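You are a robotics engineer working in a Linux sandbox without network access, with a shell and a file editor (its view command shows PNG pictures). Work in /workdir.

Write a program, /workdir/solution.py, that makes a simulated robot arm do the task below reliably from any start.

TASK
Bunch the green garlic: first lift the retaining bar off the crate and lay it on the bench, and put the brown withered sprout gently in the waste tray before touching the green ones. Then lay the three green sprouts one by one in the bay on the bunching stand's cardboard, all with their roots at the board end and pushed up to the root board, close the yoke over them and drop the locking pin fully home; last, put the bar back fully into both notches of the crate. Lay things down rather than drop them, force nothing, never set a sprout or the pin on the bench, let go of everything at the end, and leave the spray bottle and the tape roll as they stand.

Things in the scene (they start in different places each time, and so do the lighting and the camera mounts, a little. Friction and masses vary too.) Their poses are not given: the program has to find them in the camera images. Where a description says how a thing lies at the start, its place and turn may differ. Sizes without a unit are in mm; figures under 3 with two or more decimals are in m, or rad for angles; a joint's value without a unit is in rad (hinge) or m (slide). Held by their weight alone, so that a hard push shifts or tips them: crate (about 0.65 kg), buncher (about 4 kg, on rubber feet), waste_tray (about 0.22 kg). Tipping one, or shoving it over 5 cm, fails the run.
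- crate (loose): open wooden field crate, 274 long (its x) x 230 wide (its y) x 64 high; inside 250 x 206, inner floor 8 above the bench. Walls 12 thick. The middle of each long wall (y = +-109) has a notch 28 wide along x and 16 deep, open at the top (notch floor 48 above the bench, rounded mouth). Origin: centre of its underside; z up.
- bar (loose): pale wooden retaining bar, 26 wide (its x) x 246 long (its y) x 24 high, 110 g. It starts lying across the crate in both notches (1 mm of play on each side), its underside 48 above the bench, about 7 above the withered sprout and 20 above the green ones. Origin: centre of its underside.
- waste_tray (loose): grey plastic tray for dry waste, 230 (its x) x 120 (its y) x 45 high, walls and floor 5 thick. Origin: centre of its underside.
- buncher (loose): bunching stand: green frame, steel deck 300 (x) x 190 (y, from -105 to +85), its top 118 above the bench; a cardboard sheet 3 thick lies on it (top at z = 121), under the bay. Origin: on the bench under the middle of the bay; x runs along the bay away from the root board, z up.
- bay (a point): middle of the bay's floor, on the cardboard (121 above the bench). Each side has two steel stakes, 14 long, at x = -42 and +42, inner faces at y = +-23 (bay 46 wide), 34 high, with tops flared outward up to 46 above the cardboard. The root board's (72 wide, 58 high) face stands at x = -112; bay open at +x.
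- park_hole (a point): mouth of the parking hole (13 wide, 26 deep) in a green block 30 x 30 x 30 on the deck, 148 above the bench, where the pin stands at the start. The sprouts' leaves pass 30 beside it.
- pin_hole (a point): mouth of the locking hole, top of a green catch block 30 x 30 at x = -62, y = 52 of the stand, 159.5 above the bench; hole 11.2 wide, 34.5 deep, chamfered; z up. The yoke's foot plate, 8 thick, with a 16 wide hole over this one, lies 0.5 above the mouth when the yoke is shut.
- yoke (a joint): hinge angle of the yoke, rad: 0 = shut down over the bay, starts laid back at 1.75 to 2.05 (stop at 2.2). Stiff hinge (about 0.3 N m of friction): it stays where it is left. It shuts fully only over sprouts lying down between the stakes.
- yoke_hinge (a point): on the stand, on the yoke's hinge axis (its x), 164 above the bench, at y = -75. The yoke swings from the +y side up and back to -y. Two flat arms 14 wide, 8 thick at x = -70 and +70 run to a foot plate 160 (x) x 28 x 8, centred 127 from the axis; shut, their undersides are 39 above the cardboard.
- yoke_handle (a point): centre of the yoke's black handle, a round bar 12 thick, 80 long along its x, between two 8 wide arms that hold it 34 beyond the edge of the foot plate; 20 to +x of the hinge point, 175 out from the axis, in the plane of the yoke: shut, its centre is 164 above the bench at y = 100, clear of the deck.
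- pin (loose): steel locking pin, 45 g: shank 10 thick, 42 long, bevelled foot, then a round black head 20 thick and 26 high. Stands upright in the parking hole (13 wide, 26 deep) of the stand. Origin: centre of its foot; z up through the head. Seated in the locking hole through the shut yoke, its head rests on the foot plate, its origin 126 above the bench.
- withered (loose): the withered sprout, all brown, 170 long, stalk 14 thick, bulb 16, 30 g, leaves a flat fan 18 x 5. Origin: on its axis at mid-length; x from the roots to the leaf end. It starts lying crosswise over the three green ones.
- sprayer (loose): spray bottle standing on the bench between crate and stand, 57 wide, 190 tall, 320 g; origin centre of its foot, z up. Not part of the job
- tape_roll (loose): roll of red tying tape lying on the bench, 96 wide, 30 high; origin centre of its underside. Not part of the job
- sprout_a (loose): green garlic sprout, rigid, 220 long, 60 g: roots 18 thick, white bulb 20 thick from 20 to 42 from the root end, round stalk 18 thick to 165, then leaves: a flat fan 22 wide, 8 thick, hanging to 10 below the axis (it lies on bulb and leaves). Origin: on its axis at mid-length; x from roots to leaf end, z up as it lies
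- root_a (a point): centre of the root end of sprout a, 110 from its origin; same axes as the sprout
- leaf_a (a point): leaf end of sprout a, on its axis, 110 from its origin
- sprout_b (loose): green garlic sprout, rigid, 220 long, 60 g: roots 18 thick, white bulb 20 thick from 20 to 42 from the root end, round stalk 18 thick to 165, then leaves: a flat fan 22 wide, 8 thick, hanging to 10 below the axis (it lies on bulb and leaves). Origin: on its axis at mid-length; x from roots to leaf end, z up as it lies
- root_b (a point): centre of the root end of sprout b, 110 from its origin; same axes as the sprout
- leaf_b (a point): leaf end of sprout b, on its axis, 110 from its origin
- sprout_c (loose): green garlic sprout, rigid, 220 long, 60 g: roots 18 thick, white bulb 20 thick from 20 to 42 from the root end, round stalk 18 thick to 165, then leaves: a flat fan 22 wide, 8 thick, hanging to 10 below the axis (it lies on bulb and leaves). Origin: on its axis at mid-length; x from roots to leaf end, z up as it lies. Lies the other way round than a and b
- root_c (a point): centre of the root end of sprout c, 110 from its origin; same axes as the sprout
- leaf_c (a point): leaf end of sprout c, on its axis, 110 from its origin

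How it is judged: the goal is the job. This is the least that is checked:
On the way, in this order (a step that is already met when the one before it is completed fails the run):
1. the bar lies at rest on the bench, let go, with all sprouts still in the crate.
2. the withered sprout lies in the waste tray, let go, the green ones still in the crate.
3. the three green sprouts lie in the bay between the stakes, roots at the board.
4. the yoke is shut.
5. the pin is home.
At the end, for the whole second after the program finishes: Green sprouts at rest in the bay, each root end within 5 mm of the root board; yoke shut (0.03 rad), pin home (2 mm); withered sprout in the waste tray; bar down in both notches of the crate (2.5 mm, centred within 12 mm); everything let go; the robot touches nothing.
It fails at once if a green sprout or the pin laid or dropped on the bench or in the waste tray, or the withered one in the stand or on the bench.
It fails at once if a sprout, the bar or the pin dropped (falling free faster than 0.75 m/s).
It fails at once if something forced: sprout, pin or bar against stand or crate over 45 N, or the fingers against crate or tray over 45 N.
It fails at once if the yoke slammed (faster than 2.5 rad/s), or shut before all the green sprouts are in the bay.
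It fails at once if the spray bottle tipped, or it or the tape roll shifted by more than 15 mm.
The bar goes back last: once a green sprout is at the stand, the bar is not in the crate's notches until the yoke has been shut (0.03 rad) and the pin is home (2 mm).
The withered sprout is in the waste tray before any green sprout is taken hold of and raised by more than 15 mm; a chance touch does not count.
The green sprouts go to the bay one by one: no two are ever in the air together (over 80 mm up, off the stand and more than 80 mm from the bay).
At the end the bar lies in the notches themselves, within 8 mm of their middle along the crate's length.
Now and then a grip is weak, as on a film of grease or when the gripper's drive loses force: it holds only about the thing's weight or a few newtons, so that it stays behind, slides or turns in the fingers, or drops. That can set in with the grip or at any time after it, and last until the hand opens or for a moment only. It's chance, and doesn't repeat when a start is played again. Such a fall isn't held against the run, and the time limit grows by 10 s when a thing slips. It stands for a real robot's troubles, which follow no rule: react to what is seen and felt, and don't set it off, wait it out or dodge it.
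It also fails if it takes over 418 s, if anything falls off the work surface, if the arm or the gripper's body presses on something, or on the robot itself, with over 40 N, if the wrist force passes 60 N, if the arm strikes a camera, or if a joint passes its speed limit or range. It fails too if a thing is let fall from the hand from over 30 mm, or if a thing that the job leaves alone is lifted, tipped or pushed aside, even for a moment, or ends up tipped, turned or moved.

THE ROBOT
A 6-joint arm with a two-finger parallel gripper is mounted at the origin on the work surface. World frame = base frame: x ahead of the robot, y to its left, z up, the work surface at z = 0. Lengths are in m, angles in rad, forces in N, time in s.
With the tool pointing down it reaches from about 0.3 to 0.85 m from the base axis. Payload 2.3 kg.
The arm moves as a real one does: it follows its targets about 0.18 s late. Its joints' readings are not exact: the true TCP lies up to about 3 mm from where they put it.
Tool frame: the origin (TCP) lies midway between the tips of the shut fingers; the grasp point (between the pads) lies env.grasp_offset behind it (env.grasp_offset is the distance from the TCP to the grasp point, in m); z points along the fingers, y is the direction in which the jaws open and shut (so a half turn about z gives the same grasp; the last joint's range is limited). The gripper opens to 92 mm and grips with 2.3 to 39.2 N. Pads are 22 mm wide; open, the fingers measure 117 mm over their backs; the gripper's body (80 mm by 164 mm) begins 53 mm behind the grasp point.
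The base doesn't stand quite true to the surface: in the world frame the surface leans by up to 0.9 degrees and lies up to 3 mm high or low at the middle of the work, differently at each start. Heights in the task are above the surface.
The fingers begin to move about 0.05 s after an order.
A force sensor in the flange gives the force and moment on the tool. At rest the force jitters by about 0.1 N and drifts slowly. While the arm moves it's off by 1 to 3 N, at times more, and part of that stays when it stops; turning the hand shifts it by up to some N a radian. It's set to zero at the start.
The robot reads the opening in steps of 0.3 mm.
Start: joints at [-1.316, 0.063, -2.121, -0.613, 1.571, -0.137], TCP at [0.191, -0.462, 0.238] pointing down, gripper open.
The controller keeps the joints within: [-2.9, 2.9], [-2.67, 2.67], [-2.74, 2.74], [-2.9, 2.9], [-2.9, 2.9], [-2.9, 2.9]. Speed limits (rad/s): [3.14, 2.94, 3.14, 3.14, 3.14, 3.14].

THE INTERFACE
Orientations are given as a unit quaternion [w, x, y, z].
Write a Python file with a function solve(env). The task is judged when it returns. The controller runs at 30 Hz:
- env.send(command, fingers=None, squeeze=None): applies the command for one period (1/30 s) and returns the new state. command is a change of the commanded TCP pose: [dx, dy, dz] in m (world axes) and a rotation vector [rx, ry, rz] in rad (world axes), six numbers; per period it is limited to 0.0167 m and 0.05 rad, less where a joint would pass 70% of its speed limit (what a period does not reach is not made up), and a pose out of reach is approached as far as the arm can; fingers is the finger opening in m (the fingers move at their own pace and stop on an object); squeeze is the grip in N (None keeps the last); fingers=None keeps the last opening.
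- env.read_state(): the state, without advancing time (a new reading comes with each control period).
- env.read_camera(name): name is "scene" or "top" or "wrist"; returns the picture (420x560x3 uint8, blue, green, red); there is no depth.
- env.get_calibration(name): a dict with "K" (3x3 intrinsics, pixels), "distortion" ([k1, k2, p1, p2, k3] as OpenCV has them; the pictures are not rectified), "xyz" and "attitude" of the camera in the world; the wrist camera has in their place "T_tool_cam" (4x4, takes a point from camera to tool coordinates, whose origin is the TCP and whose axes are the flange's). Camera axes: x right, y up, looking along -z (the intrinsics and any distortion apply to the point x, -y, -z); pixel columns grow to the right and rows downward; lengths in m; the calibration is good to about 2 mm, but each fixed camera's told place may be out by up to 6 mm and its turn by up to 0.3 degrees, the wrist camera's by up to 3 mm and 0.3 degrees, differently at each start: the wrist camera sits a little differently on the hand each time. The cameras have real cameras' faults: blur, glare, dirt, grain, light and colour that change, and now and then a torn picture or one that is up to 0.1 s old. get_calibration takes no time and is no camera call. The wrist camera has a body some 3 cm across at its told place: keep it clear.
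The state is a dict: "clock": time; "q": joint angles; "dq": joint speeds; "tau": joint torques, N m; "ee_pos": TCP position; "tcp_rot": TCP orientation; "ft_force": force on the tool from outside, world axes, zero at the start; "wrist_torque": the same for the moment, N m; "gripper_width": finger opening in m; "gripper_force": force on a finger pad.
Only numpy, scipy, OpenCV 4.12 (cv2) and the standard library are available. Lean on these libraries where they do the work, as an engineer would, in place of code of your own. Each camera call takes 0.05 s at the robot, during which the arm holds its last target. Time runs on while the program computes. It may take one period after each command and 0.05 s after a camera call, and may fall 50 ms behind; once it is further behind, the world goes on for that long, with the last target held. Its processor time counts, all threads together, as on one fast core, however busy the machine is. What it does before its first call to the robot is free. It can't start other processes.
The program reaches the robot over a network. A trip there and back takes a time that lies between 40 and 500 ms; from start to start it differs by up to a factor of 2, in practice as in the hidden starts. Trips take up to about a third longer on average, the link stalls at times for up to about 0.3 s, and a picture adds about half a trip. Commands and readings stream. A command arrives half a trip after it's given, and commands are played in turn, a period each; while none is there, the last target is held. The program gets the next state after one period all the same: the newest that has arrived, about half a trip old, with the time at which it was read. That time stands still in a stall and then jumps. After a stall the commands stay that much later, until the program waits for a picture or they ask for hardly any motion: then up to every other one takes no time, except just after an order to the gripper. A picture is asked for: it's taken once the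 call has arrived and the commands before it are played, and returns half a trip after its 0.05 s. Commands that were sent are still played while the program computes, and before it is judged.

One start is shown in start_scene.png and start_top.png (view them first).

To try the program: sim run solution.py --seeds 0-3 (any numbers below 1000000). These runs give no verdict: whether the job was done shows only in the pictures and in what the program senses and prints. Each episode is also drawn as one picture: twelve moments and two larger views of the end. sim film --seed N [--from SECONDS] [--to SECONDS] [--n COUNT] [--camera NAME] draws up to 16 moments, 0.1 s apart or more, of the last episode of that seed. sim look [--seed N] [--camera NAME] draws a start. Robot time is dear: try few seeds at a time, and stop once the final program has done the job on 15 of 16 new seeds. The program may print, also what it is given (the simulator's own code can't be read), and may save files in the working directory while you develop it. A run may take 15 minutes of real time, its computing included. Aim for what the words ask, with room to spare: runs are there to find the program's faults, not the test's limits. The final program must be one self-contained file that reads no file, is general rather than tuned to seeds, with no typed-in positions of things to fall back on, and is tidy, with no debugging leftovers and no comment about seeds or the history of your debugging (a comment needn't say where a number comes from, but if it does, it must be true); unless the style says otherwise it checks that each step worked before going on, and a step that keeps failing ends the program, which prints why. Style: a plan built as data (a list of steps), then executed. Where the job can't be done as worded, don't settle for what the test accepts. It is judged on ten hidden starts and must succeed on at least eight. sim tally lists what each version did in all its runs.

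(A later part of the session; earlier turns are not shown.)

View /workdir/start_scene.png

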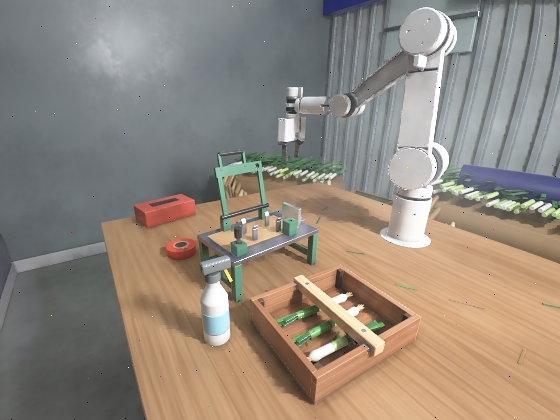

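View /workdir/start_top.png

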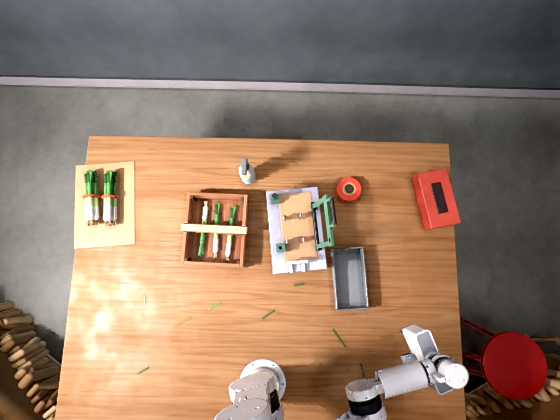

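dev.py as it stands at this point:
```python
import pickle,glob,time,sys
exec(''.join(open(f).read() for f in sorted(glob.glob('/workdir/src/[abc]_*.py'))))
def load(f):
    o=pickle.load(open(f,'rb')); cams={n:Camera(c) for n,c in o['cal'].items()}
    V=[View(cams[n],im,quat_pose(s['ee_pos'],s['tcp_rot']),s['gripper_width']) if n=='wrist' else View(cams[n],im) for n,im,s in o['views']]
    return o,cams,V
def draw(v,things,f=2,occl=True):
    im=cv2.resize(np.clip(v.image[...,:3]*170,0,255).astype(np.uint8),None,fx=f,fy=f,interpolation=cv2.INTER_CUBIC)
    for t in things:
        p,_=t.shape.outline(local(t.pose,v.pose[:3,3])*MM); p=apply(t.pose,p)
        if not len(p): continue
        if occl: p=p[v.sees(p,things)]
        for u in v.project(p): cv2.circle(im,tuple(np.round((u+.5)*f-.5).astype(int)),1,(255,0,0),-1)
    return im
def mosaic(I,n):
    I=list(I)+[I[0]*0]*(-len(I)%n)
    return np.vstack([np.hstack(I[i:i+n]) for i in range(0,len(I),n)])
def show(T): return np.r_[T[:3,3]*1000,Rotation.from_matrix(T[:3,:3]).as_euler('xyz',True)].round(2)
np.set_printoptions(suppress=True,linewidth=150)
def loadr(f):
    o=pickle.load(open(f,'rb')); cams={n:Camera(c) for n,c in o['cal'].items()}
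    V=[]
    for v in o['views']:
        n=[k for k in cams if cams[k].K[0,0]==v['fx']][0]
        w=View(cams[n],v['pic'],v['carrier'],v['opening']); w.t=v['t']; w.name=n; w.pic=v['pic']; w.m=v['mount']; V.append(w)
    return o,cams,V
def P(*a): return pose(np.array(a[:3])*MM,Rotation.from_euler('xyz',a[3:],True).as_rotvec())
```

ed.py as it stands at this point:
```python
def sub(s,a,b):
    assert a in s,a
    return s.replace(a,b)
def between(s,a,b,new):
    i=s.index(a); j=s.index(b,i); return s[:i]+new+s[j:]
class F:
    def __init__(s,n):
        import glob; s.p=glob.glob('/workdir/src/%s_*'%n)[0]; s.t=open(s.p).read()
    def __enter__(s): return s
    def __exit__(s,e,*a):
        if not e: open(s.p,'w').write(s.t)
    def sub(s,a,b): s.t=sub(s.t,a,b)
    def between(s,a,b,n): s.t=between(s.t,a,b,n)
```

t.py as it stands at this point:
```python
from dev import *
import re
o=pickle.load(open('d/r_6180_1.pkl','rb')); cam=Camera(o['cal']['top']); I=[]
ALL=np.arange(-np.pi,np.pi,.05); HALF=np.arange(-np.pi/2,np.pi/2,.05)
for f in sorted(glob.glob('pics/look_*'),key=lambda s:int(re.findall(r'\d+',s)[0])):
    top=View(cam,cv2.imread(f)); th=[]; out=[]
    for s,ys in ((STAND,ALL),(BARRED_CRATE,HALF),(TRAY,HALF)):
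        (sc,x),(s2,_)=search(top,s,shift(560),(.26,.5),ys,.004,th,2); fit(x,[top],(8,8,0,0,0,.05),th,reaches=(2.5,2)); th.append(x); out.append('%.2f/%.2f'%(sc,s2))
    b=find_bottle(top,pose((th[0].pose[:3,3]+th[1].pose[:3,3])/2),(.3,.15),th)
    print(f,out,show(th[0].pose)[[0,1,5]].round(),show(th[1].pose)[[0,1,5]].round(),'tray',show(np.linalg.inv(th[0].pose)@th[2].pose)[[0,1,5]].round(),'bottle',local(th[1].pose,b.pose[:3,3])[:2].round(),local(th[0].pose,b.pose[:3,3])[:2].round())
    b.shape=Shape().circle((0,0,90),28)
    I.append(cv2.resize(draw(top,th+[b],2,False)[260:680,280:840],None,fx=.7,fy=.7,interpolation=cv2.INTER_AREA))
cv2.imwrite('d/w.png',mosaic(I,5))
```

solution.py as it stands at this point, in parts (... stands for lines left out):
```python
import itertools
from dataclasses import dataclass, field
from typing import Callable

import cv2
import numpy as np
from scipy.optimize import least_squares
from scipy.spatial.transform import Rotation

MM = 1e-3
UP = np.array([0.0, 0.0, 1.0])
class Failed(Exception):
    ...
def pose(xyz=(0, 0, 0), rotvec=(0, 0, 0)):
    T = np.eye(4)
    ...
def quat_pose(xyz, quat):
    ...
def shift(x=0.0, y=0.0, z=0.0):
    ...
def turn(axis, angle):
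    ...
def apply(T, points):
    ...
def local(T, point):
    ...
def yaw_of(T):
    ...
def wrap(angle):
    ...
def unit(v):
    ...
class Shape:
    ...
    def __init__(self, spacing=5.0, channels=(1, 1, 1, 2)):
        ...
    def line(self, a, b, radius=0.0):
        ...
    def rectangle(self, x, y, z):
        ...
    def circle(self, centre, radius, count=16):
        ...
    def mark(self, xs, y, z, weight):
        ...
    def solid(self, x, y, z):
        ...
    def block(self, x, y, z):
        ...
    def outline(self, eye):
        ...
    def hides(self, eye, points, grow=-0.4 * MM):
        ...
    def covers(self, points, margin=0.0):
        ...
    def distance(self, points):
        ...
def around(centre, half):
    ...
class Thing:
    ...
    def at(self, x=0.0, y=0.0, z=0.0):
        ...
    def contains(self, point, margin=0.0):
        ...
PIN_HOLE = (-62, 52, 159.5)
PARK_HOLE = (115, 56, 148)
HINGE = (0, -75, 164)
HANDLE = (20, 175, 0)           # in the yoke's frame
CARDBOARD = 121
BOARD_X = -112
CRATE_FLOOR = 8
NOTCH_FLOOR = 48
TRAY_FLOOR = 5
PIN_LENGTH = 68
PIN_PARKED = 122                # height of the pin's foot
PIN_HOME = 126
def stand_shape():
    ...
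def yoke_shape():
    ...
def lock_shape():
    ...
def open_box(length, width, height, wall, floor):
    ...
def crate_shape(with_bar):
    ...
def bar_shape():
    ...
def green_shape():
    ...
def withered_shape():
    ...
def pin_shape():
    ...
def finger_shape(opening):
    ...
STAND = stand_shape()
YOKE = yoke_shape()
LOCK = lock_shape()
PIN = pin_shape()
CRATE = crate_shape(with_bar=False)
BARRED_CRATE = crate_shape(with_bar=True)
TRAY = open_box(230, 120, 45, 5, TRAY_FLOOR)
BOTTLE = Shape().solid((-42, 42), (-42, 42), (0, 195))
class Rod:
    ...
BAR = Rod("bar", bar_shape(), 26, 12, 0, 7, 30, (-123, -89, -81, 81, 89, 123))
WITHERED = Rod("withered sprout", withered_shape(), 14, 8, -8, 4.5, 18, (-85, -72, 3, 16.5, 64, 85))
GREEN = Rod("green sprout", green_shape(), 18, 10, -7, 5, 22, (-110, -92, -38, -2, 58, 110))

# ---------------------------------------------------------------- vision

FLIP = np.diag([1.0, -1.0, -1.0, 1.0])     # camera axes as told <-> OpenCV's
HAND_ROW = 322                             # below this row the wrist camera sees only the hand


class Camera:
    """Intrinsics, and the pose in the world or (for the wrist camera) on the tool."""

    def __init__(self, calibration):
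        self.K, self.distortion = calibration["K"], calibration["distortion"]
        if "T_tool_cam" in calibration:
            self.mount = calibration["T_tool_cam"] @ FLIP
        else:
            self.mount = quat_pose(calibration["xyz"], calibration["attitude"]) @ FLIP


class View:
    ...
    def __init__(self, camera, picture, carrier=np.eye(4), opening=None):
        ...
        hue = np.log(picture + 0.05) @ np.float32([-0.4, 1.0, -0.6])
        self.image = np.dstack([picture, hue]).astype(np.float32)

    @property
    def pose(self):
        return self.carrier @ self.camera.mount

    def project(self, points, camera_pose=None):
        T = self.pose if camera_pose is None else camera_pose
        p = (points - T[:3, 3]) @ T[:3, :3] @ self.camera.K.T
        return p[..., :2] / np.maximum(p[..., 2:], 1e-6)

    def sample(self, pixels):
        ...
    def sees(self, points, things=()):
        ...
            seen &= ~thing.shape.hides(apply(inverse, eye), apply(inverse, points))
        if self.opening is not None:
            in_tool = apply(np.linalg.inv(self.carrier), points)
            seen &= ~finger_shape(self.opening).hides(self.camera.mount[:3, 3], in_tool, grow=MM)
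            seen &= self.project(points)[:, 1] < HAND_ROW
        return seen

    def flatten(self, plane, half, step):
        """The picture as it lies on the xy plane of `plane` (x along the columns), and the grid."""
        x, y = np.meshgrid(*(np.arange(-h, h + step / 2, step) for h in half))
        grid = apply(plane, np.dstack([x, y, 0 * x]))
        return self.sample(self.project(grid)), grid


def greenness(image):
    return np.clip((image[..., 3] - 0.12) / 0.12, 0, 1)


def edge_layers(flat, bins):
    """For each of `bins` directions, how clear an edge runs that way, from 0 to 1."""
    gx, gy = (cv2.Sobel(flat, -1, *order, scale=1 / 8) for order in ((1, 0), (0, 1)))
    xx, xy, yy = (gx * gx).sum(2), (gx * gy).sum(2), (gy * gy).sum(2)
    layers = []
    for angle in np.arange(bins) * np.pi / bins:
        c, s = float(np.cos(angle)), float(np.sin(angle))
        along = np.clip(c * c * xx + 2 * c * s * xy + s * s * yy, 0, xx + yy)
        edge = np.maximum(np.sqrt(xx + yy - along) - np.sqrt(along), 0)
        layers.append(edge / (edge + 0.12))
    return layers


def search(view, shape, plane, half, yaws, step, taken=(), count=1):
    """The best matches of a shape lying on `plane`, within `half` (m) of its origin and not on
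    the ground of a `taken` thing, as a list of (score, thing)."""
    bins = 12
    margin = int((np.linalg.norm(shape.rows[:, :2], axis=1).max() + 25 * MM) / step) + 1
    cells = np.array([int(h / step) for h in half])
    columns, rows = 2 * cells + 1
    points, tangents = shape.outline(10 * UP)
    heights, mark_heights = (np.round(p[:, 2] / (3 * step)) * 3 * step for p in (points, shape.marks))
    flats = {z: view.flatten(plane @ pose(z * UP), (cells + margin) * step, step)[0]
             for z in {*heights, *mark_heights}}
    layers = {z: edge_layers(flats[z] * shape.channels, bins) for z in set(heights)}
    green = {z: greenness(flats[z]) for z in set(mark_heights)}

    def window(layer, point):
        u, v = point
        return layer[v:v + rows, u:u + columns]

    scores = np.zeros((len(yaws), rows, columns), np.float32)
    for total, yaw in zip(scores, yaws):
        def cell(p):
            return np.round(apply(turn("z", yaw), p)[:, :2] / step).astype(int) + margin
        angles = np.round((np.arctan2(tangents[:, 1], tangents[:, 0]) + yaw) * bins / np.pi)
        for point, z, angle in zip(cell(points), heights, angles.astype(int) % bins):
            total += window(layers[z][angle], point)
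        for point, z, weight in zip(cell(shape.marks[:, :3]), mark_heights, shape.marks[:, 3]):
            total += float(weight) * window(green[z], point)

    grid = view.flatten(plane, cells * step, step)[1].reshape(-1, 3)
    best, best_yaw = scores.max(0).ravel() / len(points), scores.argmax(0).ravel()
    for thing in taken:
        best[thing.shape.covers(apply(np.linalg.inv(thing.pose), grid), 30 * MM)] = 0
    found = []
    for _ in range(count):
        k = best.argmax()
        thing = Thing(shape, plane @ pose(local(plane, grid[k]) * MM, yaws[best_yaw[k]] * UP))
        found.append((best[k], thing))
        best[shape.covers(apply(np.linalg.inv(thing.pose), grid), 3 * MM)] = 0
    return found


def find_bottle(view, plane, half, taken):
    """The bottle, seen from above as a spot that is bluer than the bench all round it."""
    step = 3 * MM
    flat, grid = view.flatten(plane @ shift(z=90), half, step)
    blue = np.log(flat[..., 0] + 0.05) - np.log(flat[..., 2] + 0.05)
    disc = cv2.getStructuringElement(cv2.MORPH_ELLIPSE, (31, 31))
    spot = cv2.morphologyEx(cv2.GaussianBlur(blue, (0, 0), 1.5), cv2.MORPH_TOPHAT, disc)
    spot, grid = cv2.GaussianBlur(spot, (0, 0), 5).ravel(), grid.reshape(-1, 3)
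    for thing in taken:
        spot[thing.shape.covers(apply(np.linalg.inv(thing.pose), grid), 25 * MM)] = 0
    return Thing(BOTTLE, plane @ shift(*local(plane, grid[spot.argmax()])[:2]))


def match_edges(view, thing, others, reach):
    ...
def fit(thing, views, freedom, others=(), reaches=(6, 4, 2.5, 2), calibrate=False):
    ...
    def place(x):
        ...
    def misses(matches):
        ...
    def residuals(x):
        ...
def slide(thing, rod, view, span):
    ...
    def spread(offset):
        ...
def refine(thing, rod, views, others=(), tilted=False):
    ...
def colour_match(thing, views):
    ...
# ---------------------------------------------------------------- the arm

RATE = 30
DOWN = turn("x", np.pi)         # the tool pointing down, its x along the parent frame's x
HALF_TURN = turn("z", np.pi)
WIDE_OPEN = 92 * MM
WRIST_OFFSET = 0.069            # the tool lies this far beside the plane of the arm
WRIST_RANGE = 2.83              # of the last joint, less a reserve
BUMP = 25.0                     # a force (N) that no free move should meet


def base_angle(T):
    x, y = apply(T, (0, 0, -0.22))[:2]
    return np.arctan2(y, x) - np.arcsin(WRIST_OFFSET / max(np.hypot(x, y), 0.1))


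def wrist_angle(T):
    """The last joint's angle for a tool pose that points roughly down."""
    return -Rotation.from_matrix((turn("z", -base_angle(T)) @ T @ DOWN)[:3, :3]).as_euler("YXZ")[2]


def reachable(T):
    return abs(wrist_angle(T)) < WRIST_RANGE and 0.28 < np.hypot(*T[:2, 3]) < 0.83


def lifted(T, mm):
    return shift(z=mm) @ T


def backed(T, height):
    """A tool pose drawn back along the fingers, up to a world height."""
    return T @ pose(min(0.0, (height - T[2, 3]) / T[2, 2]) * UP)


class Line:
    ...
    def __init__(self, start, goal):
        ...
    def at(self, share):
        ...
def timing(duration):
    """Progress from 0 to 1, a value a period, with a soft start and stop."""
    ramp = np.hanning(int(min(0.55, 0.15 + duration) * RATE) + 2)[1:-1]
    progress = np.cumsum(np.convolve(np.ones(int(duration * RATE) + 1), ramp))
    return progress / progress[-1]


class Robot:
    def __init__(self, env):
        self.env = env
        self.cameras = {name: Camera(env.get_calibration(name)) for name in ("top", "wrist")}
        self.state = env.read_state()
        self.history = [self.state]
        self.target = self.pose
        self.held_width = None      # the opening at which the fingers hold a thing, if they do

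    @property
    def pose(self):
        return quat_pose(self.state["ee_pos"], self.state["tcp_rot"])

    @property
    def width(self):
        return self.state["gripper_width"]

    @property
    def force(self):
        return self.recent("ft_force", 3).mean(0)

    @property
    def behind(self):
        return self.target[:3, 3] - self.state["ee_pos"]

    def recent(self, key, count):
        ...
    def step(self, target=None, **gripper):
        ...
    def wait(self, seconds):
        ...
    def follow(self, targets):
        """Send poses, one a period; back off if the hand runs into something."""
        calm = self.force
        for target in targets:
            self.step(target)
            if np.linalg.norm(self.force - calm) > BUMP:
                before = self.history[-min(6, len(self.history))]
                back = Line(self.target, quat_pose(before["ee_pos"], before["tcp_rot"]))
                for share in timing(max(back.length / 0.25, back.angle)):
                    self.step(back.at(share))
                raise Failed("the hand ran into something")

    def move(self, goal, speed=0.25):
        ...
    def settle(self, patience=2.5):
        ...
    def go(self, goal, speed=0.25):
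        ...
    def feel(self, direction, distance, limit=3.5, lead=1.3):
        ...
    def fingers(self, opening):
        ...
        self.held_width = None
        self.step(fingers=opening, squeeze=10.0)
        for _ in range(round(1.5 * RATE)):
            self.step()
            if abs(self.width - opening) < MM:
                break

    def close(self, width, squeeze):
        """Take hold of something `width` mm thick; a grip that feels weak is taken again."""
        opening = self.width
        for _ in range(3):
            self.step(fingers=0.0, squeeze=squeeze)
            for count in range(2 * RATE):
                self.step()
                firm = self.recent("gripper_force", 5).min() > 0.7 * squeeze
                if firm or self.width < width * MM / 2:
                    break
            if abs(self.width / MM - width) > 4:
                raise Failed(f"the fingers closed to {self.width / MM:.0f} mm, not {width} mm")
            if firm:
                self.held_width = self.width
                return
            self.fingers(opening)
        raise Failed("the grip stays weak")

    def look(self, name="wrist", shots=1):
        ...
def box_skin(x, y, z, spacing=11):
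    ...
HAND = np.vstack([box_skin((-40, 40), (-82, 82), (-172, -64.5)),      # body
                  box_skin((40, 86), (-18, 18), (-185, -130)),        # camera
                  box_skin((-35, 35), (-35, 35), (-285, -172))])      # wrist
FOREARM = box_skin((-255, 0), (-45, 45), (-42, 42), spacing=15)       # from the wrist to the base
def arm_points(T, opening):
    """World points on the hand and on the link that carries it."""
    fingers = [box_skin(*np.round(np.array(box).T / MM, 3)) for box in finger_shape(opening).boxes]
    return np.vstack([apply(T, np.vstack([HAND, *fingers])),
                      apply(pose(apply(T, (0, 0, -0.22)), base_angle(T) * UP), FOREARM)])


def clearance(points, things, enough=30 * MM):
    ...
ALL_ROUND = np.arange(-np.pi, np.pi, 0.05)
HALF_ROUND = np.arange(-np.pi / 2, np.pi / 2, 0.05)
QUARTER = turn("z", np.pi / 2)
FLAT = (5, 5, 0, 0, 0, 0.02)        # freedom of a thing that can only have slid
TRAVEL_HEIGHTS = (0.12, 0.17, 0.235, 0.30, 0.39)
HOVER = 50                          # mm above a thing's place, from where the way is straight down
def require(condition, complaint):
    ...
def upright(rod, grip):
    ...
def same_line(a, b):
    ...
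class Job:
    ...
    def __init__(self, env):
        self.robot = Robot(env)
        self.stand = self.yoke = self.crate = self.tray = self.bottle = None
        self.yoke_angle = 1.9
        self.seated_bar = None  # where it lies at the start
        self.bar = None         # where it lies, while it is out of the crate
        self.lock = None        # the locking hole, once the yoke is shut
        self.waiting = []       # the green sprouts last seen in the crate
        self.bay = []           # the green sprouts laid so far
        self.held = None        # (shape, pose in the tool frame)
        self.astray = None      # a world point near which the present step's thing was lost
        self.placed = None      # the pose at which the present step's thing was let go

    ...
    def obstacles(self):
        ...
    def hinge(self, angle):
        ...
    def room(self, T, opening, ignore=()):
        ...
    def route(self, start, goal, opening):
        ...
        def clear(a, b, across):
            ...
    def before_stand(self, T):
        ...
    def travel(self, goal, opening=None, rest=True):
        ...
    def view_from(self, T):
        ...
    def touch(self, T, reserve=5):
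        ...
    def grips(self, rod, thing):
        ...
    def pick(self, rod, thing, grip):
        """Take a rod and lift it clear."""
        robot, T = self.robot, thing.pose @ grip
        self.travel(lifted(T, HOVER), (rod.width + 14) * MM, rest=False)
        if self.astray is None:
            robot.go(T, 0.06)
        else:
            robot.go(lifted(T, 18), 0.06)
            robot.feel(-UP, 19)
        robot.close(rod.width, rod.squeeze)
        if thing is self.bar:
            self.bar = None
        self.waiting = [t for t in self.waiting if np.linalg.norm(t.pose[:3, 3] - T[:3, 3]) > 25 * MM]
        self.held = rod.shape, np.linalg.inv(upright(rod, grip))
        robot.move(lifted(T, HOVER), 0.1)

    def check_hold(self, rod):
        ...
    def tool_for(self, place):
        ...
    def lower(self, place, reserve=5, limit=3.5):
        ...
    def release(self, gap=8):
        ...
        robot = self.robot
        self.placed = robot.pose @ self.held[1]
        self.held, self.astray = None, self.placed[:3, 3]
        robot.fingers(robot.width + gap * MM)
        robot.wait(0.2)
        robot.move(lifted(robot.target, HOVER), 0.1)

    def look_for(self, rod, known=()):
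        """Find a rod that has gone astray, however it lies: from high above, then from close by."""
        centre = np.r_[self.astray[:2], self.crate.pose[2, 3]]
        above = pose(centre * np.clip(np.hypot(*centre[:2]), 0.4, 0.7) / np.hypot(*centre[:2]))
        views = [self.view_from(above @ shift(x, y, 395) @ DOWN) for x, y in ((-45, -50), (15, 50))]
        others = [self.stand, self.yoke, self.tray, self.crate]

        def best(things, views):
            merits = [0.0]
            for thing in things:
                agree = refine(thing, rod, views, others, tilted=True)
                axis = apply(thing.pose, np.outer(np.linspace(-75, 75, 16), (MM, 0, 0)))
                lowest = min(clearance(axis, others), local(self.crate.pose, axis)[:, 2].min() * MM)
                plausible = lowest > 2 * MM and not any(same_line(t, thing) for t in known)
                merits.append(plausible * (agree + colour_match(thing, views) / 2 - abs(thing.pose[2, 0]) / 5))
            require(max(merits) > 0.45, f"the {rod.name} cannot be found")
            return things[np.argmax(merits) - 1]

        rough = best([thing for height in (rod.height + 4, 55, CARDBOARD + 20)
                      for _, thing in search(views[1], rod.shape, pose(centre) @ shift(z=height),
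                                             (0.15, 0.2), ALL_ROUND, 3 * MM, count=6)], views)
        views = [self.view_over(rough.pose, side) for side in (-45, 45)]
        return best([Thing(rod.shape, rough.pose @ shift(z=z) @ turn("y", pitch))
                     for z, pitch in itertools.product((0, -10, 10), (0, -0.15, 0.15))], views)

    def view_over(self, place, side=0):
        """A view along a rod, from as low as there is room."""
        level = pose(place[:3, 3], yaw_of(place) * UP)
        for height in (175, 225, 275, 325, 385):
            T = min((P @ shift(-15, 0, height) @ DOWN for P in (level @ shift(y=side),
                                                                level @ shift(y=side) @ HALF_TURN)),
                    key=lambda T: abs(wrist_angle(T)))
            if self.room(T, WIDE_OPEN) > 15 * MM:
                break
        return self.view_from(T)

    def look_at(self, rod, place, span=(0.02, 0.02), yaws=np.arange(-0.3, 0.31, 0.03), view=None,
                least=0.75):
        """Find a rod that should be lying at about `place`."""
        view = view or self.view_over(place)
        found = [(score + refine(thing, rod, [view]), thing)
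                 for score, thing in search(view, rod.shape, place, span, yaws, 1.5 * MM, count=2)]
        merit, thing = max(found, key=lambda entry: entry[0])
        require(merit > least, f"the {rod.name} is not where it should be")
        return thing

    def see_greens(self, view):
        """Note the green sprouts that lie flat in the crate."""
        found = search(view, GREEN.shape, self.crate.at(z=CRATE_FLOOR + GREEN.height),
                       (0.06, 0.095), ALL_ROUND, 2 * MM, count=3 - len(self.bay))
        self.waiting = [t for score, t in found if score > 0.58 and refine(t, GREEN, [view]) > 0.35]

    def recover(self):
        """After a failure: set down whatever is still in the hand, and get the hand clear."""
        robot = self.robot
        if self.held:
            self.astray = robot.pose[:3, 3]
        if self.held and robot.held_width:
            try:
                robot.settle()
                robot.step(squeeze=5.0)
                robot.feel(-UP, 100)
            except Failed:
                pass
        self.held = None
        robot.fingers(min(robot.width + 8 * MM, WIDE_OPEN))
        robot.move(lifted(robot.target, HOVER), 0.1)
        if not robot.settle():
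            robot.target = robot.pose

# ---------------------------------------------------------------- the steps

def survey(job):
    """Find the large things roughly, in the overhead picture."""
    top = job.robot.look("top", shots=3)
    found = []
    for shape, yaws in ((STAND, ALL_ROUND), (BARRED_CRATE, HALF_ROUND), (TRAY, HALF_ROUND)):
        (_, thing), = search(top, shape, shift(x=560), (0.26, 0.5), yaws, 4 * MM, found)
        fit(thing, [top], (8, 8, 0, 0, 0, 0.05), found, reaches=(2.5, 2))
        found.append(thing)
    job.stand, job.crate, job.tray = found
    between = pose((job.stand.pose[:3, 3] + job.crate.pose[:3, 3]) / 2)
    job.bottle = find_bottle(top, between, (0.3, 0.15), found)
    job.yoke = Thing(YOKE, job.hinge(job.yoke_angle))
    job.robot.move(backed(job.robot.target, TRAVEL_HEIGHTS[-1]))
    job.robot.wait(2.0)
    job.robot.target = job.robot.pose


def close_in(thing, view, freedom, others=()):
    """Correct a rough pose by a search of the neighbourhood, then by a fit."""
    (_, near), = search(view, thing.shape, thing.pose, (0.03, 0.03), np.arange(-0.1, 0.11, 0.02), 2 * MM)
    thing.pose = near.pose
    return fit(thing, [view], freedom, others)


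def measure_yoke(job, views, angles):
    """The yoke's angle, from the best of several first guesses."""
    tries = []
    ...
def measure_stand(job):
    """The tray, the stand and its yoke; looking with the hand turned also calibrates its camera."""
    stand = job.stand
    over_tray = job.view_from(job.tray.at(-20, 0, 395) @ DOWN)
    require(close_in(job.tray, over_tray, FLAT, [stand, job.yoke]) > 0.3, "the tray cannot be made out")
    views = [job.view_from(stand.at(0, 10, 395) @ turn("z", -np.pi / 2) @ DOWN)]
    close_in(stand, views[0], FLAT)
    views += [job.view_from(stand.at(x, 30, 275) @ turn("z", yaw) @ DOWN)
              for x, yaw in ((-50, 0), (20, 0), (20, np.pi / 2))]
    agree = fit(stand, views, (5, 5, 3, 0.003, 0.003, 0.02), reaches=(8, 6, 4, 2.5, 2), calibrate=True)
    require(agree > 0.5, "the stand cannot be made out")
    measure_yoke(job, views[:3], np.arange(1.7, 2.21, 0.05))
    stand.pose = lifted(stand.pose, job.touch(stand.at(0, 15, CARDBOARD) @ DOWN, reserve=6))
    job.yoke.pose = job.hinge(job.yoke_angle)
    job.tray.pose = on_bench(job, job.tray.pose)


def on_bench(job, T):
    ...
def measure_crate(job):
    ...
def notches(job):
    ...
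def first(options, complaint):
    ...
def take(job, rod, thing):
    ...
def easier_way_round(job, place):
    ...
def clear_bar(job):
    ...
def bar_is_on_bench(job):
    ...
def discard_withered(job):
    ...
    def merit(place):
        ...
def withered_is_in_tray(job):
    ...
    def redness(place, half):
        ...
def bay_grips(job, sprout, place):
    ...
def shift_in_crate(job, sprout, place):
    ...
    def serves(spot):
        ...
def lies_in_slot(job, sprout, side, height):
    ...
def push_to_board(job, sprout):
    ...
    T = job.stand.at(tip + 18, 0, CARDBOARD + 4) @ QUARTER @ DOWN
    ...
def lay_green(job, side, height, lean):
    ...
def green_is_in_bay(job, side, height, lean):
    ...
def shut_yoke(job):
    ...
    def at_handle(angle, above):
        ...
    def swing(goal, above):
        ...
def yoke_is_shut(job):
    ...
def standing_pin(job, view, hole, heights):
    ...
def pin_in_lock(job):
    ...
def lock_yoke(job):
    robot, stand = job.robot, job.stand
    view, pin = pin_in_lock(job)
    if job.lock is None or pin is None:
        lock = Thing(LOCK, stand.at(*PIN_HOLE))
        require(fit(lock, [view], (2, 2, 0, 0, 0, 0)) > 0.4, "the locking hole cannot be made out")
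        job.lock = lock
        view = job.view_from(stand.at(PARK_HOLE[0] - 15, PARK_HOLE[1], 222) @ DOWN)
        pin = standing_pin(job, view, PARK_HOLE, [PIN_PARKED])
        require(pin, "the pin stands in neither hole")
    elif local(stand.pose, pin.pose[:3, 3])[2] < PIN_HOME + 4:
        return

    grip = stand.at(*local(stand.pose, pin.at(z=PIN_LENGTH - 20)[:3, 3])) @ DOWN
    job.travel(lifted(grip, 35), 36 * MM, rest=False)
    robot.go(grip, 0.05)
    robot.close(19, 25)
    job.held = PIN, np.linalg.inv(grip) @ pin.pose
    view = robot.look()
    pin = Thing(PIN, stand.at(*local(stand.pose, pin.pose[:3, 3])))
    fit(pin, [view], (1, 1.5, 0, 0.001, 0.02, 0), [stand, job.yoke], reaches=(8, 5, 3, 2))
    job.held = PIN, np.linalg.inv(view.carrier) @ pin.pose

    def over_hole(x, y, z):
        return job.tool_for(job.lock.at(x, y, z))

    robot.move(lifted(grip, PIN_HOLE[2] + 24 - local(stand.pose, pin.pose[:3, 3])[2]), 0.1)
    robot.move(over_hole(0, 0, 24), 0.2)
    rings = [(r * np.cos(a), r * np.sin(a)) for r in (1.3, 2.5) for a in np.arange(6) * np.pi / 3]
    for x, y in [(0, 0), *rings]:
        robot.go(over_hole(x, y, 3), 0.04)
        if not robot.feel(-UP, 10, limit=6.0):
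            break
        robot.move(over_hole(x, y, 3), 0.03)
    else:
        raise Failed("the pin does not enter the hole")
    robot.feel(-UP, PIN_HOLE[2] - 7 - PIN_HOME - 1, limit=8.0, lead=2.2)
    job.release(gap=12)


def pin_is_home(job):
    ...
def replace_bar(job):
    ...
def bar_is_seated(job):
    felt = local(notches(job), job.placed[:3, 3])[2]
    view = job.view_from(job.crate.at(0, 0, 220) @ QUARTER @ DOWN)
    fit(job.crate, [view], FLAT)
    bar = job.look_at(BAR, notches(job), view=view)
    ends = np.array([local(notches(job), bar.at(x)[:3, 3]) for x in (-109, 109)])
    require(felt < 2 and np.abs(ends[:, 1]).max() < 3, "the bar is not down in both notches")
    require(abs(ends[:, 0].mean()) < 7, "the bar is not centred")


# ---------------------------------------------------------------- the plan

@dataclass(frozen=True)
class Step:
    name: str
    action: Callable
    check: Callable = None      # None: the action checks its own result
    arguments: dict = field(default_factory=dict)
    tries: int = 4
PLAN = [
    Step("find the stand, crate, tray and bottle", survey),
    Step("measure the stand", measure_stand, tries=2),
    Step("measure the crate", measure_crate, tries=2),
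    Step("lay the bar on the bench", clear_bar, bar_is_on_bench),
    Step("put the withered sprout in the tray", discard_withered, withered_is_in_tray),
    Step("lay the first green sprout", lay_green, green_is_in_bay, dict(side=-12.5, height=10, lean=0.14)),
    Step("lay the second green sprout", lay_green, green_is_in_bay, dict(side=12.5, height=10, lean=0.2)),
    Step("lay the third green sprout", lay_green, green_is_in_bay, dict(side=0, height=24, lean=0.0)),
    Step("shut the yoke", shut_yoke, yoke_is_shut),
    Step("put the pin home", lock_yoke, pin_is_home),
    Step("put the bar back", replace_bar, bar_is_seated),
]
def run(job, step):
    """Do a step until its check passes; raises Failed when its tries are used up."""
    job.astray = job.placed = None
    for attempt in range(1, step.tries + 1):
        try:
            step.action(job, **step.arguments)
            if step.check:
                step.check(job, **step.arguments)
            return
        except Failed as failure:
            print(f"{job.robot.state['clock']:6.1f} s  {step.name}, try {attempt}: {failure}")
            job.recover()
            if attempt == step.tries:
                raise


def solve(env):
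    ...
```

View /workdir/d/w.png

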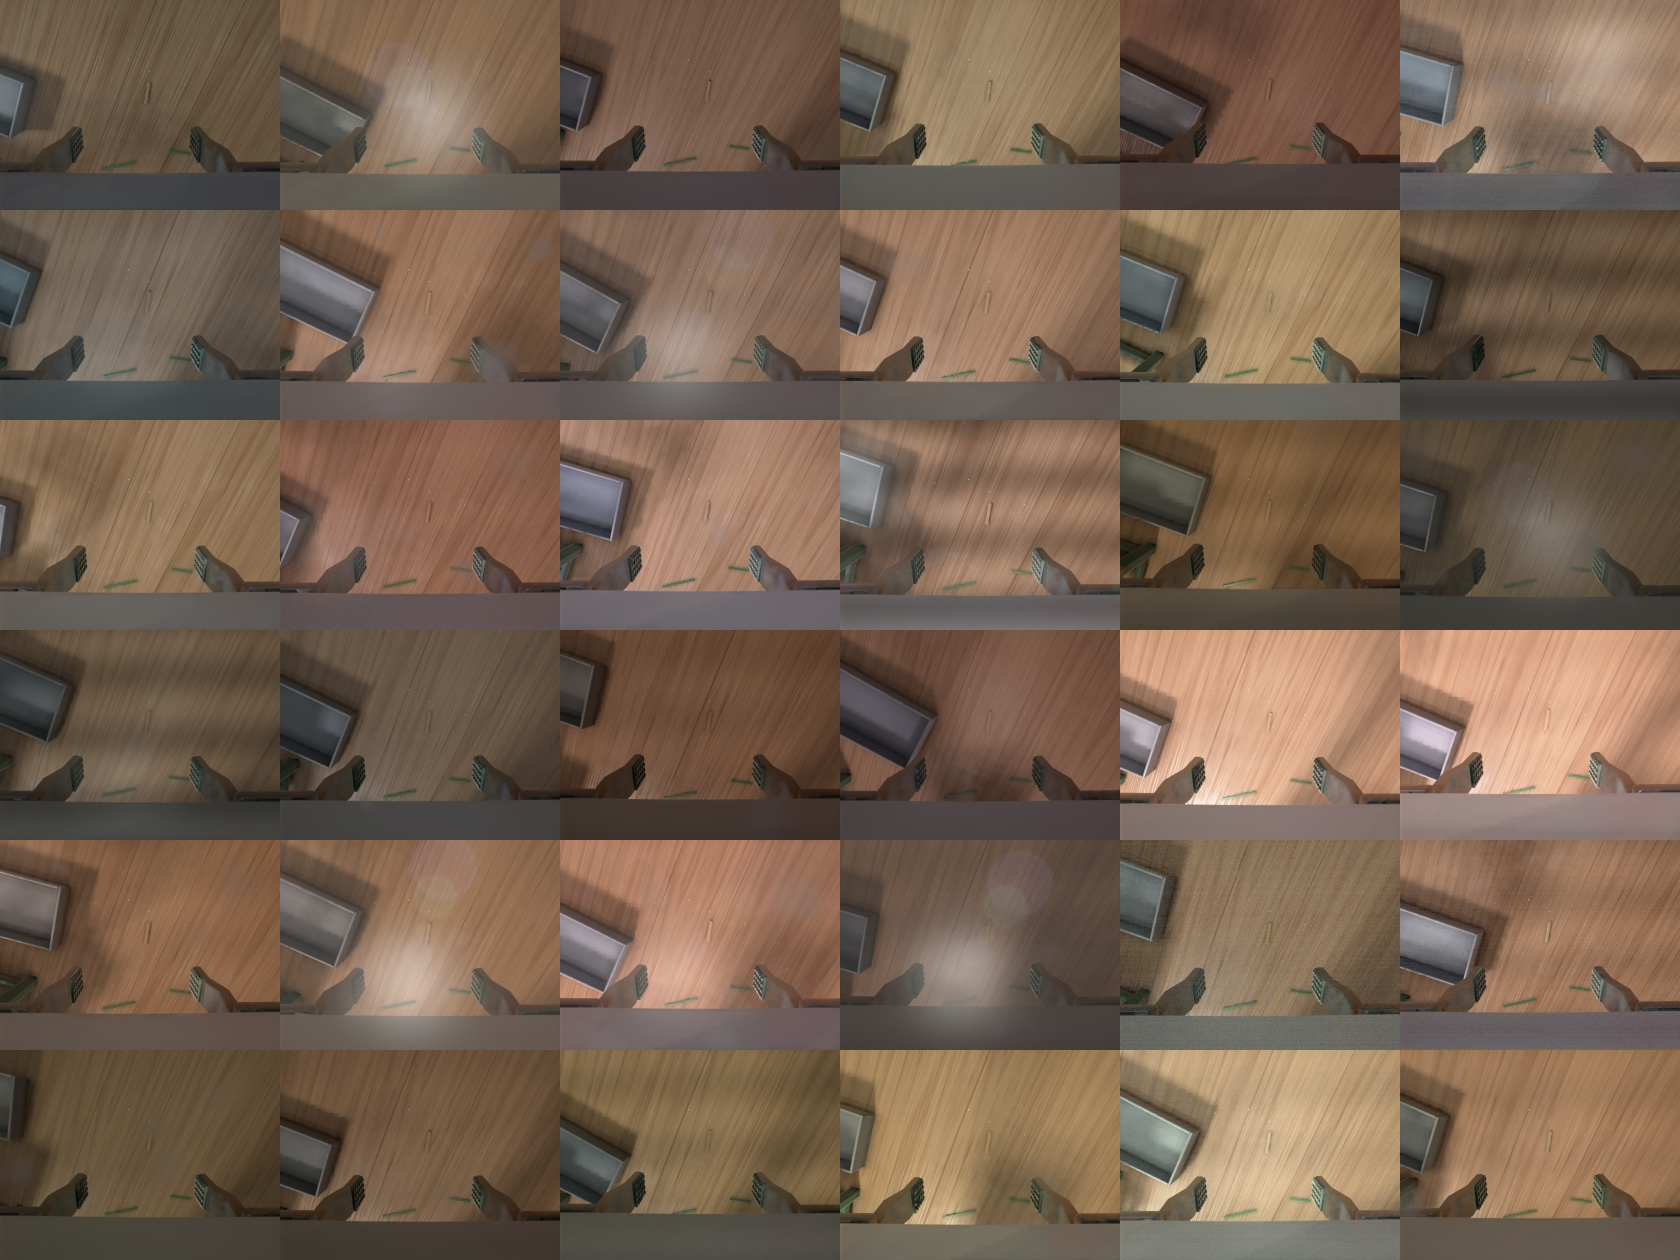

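```bash
cd /workdir; python3 - <<'E'
from dev import *
import re
o=pickle.load(open('d/r_6180_1.pkl','rb')); cam=Camera(o['cal']['wrist'])
h=[np.median(View(cam,cv2.imread(f)).image[:250,130:,3]) for f in glob.glob('pics/look_*')]; print(np.sort(h).round(2),np.median(h))
from ed import *
with F('a') as f: f.sub("(image[..., 3] - 0.12) / 0.12","(image[..., 3] - 0.09) / 0.12")
with F('c') as f:
    f.sub("HAND_ROW = 322                             # below this row the wrist camera sees only the hand","HAND_ROW = 315                             # below this row the wrist camera sees only the hand\nBENCH_HUE = -0.06                          # of the wood, in white light")
    f.sub('''calibration["distortion"]
''','''calibration["distortion"]
        self.cast = 0.0         # what the light and the camera add to every hue
''')
    f.sub("-0.6])\n","-0.6]) - camera.cast\n")
    f.sub('''    def project(self''','''    def balance(self):
        """Take the colour cast from this view, which must show mostly bench."""
        cast = float(np.median(self.image[130:HAND_ROW, 100:-100, 3])) - BENCH_HUE
        self.camera.cast += cast
        self.image[..., 3] -= cast

    def project(self''')
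    f.sub("    def flatten(self",'''    def covers(self, grid):
        """A quick, rough `sees` for a large grid of points: 1 where it is in the picture, else 0."""
        mask = np.zeros(self.image.shape[:2], np.float32)
        mask[4:HAND_ROW if self.opening else -4, 4:-4] = 1
        for box in finger_shape(self.opening).boxes if self.opening else ():
            corners = self.project(apply(self.carrier, list(itertools.product(*zip(*box)))))
            cv2.fillConvexPoly(mask, cv2.convexHull(corners.astype(np.int32)), 0)
        return cv2.remap(mask, self.project(grid).astype(np.float32), None, cv2.INTER_NEAREST)

    def flatten(self''')
    f.sub("def search(view, shape","def search(views, shape")
    f.between("    flats = {z:","    def window",'''    layers, colours = dict.fromkeys(heights, 0.0), dict.fromkeys(mark_heights, 0.0)
    for view, z in itertools.product(views, {*layers, *colours}):
        flat, grid = view.flatten(plane @ pose(z * UP), (cells + margin) * step, step)
        weight = view.covers(grid) / len(views)
        if z in layers:
            layers[z] = layers[z] + weight * edge_layers(flat * shape.channels, bins)
        if z in colours:
            colours[z] = colours[z] + weight * shape.colour(flat)

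''')
    f.sub("    return layers\n","    return np.array(layers)\n")
    f.sub("grid = view.flatten(plane, cells","grid = views[0].flatten(plane, cells")
    f.between("def find_bottle","    for thing in taken:\n        spot",'''def find_bottle(views, plane, half, taken):
    """The bottle, seen from above as a spot that is bluer than the bench all round it."""
    disc = cv2.getStructuringElement(cv2.MORPH_ELLIPSE, (31, 31))
    spot = 0.0
    for view in views:
        flat, grid = view.flatten(plane @ shift(z=90), half, 3 * MM)
        blue = cv2.GaussianBlur(blueness(flat), (0, 0), 1.5)
        spot = spot + view.covers(grid) * cv2.morphologyEx(blue, cv2.MORPH_TOPHAT, disc)
    spot, grid = cv2.GaussianBlur(spot, (0, 0), 5).ravel(), grid.reshape(-1, 3)
''')
with F('d') as f:
    f.between("def reachable","def lifted",'''def reachable(T):
    """Whether the arm can take a pose without being stretched out, folded up or at a stop."""
    x, y, z = apply(T, (0, 0, -WRIST_HEIGHT))
    stretch = np.hypot(np.hypot(x, y) - FOREARM_LENGTH, z - SHOULDER_HEIGHT)
    return abs(wrist_angle(T)) < WRIST_RANGE and np.hypot(x, y) > 0.28 and 0.18 < stretch < 0.65


''')
    f.sub("WRIST_RANGE = ","WRIST_HEIGHT = 0.22             # from the TCP back to the link that carries the wrist\nFOREARM_LENGTH = 0.211          # of that link\nSHOULDER_HEIGHT = 0.276\nWRIST_RANGE = ")
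    f.t=f.t.replace("(0, 0, -0.22)","(0, 0, -WRIST_HEIGHT)")
    f.sub("        self.held_width = None      # the opening","        self.squeeze = 0.0\n        self.held_width = None      # the opening")
    f.sub('''    @property
    def behind''','''    @property
    def firm(self):
        """Whether the fingers press about as hard as they were told to."""
        return self.recent("gripper_force", 4).min() > 0.7 * self.squeeze

    @property
    def behind''')
    f.between("    def close(self","    def look(",'''    def close(self, width, squeeze):
        """Take hold of something `width` mm thick."""
        self.squeeze = squeeze
        self.step(fingers=0.0, squeeze=squeeze)
        for _ in range(2 * RATE):
            self.step()
            if self.firm or self.width < width * MM / 2:
                break
        if abs(self.width / MM - width) > 4:
            raise Failed(f"the fingers closed to {self.width / MM:.0f} mm, not {width} mm")
        self.held_width = self.width

''')
    f.sub("timing(max(back.length / 0.25, back.angle))","timing(max(back.length / 0.15, back.angle))")
with F('e') as f:
    f.sub("        self.placed = None  ","        self.taken_from = None  # the pose at which the present step's thing was last taken\n        self.placed = None  ")
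    f.sub('''            robot.go(lifted(T, 18), 0.06)
            robot.feel(-UP, 19)
        robot.close(rod.width, rod.squeeze)
''','''            robot.go(lifted(T, 16), 0.06)
            robot.feel(-UP, 16.5, lead=1.8)
        self.taken_from, self.astray = thing.pose, T[:3, 3]
        robot.close(rod.width, rod.squeeze)
''')
    f.sub('''        robot.move(lifted(T, HOVER), 0.1)

''','''        require(robot.firm, "the grip is weak")
        robot.move(lifted(T, HOVER), 0.1)
        require(robot.firm, "the grip has gone weak")

''')
    f.between("    def look_for","    def view_over",'''    def likeliest(self, rod, guesses, views, known):
        """Fit each guess at a rod's pose to the views: (merit, thing) for the best that can be true."""
        others = [self.stand, self.yoke, self.tray, self.crate]
        found = [(0.0, None)]
        for thing in guesses:
            agree = refine(thing, rod, views, others, tilted=True)
            axis = apply(thing.pose, np.outer(np.linspace(-75, 75, 16), (MM, 0, 0)))
            lowest = min(clearance(axis, others), local(self.crate.pose, axis)[:, 2].min() * MM)
            if lowest > 2 * MM and not any(same_line(t, thing) for t in known):
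                found.append((agree + colour_match(thing, views) / 2 - abs(thing.pose[2, 0]) / 5, thing))
        return max(found, key=lambda entry: entry[0])

    def look_closely(self, rod, rough, known):
        """Measure a rod near a rough pose in all three dimensions, from both of its sides."""
        views = [self.view_over(rough, side) for side in (-45, 45)]
        guesses = [thing for _, thing in search(views[1:], rod.shape, rough, (0.03, 0.035),
                                                np.arange(-0.4, 0.41, 0.04), 2 * MM, count=2)]
        guesses += [Thing(rod.shape, rough @ shift(z=z) @ turn("y", pitch))
                    for z, pitch in itertools.product((0, -10, 10), (0, -0.15, 0.15))]
        return self.likeliest(rod, guesses, views, known)

    def look_for(self, rod, known=()):
        """Find a rod that has gone astray, however it lies; `known` are other rods."""
        for last in (self.placed, self.taken_from):
            if last is not None and np.linalg.norm(last[:2, 3] - self.astray[:2]) < 25 * MM:
                merit, thing = self.look_closely(rod, last, known)
                if merit > 0.62:
                    return thing
                break
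        centre = np.r_[self.astray[:2], self.crate.pose[2, 3]]
        above = pose(centre * np.clip(np.hypot(*centre[:2]), 0.4, 0.65) / np.hypot(*centre[:2]))
        views = [self.view_from(above @ shift(x, y, 395) @ DOWN) for x, y in ((-45, -50), (15, 50))]
        guesses = [thing for view in views for height in (rod.height + 4, 55, CARDBOARD + 20)
                   for _, thing in search([view], rod.shape, pose(centre) @ shift(z=height),
                                          (0.13, 0.2), ALL_ROUND, 3 * MM, count=5)]
        merit, thing = self.likeliest(rod, guesses, views, known)
        if merit > 0.3:
            merit, thing = self.look_closely(rod, thing.pose, known)
        require(merit > 0.45, f"the {rod.name} cannot be found")
        return thing

''')
    f.t=f.t.replace("search(view, ","search([view], ")
    f.between("    def recover","        self.held = None\n        robot.fingers(min",'''    def recover(self):
        """After a failure: set down whatever is still in the hand, and get the hand clear."""
        robot = self.robot
        if self.held:
            self.astray = robot.pose[:3, 3]
        if self.held and robot.held_width:
            with suppress(Failed):
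                robot.settle()
                if self.taken_from is not None:
                    back = self.tool_for(self.taken_from)
                    if np.linalg.norm((back - robot.target)[:2, 3]) < 5 * MM:
                        robot.go(lifted(back, 12), 0.06)
                robot.feel(-UP, 100, lead=1.8)
''')
with F('a') as f: f.sub("import itertools\n","import itertools\nfrom contextlib import suppress\n")
with F('f') as f:
    f.between("def survey","def close_in",'''def survey(job):
    """Find the large things roughly, from the overhead camera and from the hand held high."""
    robot = job.robot
    top = robot.look("top", shots=3)
    robot.move(backed(robot.target, 0.42))
    robot.move(WORKSPACE @ shift(z=530) @ DOWN, 0.3)
    robot.wait(1.5)
    robot.target = robot.pose
    views = [top, robot.look()]
    for view in views:
        view.balance()
    found = []
    for shape, yaws in ((STAND, ALL_ROUND), (BARRED_CRATE, HALF_ROUND), (TRAY, HALF_ROUND)):
        (_, thing), = search(views, shape, WORKSPACE, (0.24, 0.5), yaws, 4 * MM, found)
        found.append(thing)
    job.stand, job.crate, job.tray = found
    between = pose((job.stand.pose[:3, 3] + job.crate.pose[:3, 3]) / 2)
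    job.bottle = find_bottle(views, between, (0.3, 0.15), found)
    job.yoke = Thing(YOKE, job.hinge(job.yoke_angle))


''')
    f.t=f.t.replace("search(view, ","search([view], ")
    f.between("    over_tray = ","    views = [job.view_from(stand.at(0, 10",'''    over_tray = job.view_from(job.tray.at(0, -25, 395) @ DOWN)
''')
    f.sub("measure_yoke(job, views[:3]","measure_yoke(job, [over_tray, *views[:3]]")
    f.sub('''    stand.pose = lifted(stand''','''    job.tray.pose = on_bench(job, job.tray.pose)
    require(close_in(job.tray, over_tray, FLAT, [stand, job.yoke]) > 0.35
            and colour_match(job.tray, [over_tray]) > 0.2, "the tray cannot be made out")
    stand.pose = lifted(stand''')
    f.sub('''    view = robot.look()
    pin = Thing(PIN, stand.at(*local(stand.pose, pin.pose[:3, 3])))
''','''    view = robot.look()
    require(robot.firm, "the grip is weak")
    pin = Thing(PIN, stand.at(*local(stand.pose, pin.pose[:3, 3])))
''')
    f.sub("job.astray = job.placed = None","job.astray = job.taken_from = job.placed = None")
    f.sub("tries: int = 4","tries: int = 5")
with F('e') as f:
    f.sub('QUARTER = ','WORKSPACE = shift(x=550)            # the middle of what the arm can reach ahead of it\nQUARTER = ')
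    f.sub("self.taken_from, self.astray = thing.pose, T[:3, 3]","self.taken_from, self.astray, self.placed = thing.pose, T[:3, 3], None")
E
grep -n "astray" src/*.py
```

```text
[-0.12 -0.11 -0.11 -0.1  -0.08 -0.08 -0.08 -0.07 -0.07 -0.07 -0.07 -0.06 -0.06 -0.06 -0.06 -0.06 -0.05 -0.04 -0.03 -0.03 -0.03 -0.03 -0.02 -0.02
 -0.01 -0.01 -0.01 -0.01 -0.   -0.    0.01  0.01  0.01  0.02  0.02  0.02] -0.03529879
src/e_job.py:42:        self.astray = None      # a world point near which the present step's thing was lost
src/e_job.py:141:        if self.astray is None:
src/e_job.py:146:        self.taken_from, self.astray, self.placed = thing.pose, T[:3, 3], None
src/e_job.py:179:        self.held, self.astray = None, self.placed[:3, 3]
src/e_job.py:206:        """Find a rod that has gone astray, however it lies; `known` are other rods."""
src/e_job.py:208:            if last is not None and np.linalg.norm(last[:2, 3] - self.astray[:2]) < 25 * MM:
src/e_job.py:213:        centre = np.r_[self.astray[:2], self.crate.pose[2, 3]]
src/e_job.py:256:            self.astray = robot.pose[:3, 3]
src/f_steps.py:107:    bar = job.seated_bar if job.astray is None else job.look_for(BAR)
src/f_steps.py:132:    if job.astray is None:
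src/f_steps.py:201:    job.astray = None
src/f_steps.py:228:    if job.astray is None:
src/f_steps.py:231:            job.astray = job.crate.pose[:3, 3]
src/f_steps.py:232:    sprouts = job.waiting if job.astray is None else [job.look_for(GREEN, job.bay + job.waiting)]
src/f_steps.py:375:    job.bar = job.look_at(BAR, job.bar.pose) if job.astray is None else job.look_for(BAR)
src/f_steps.py:425:    job.astray = job.taken_from = job.placed = None
```

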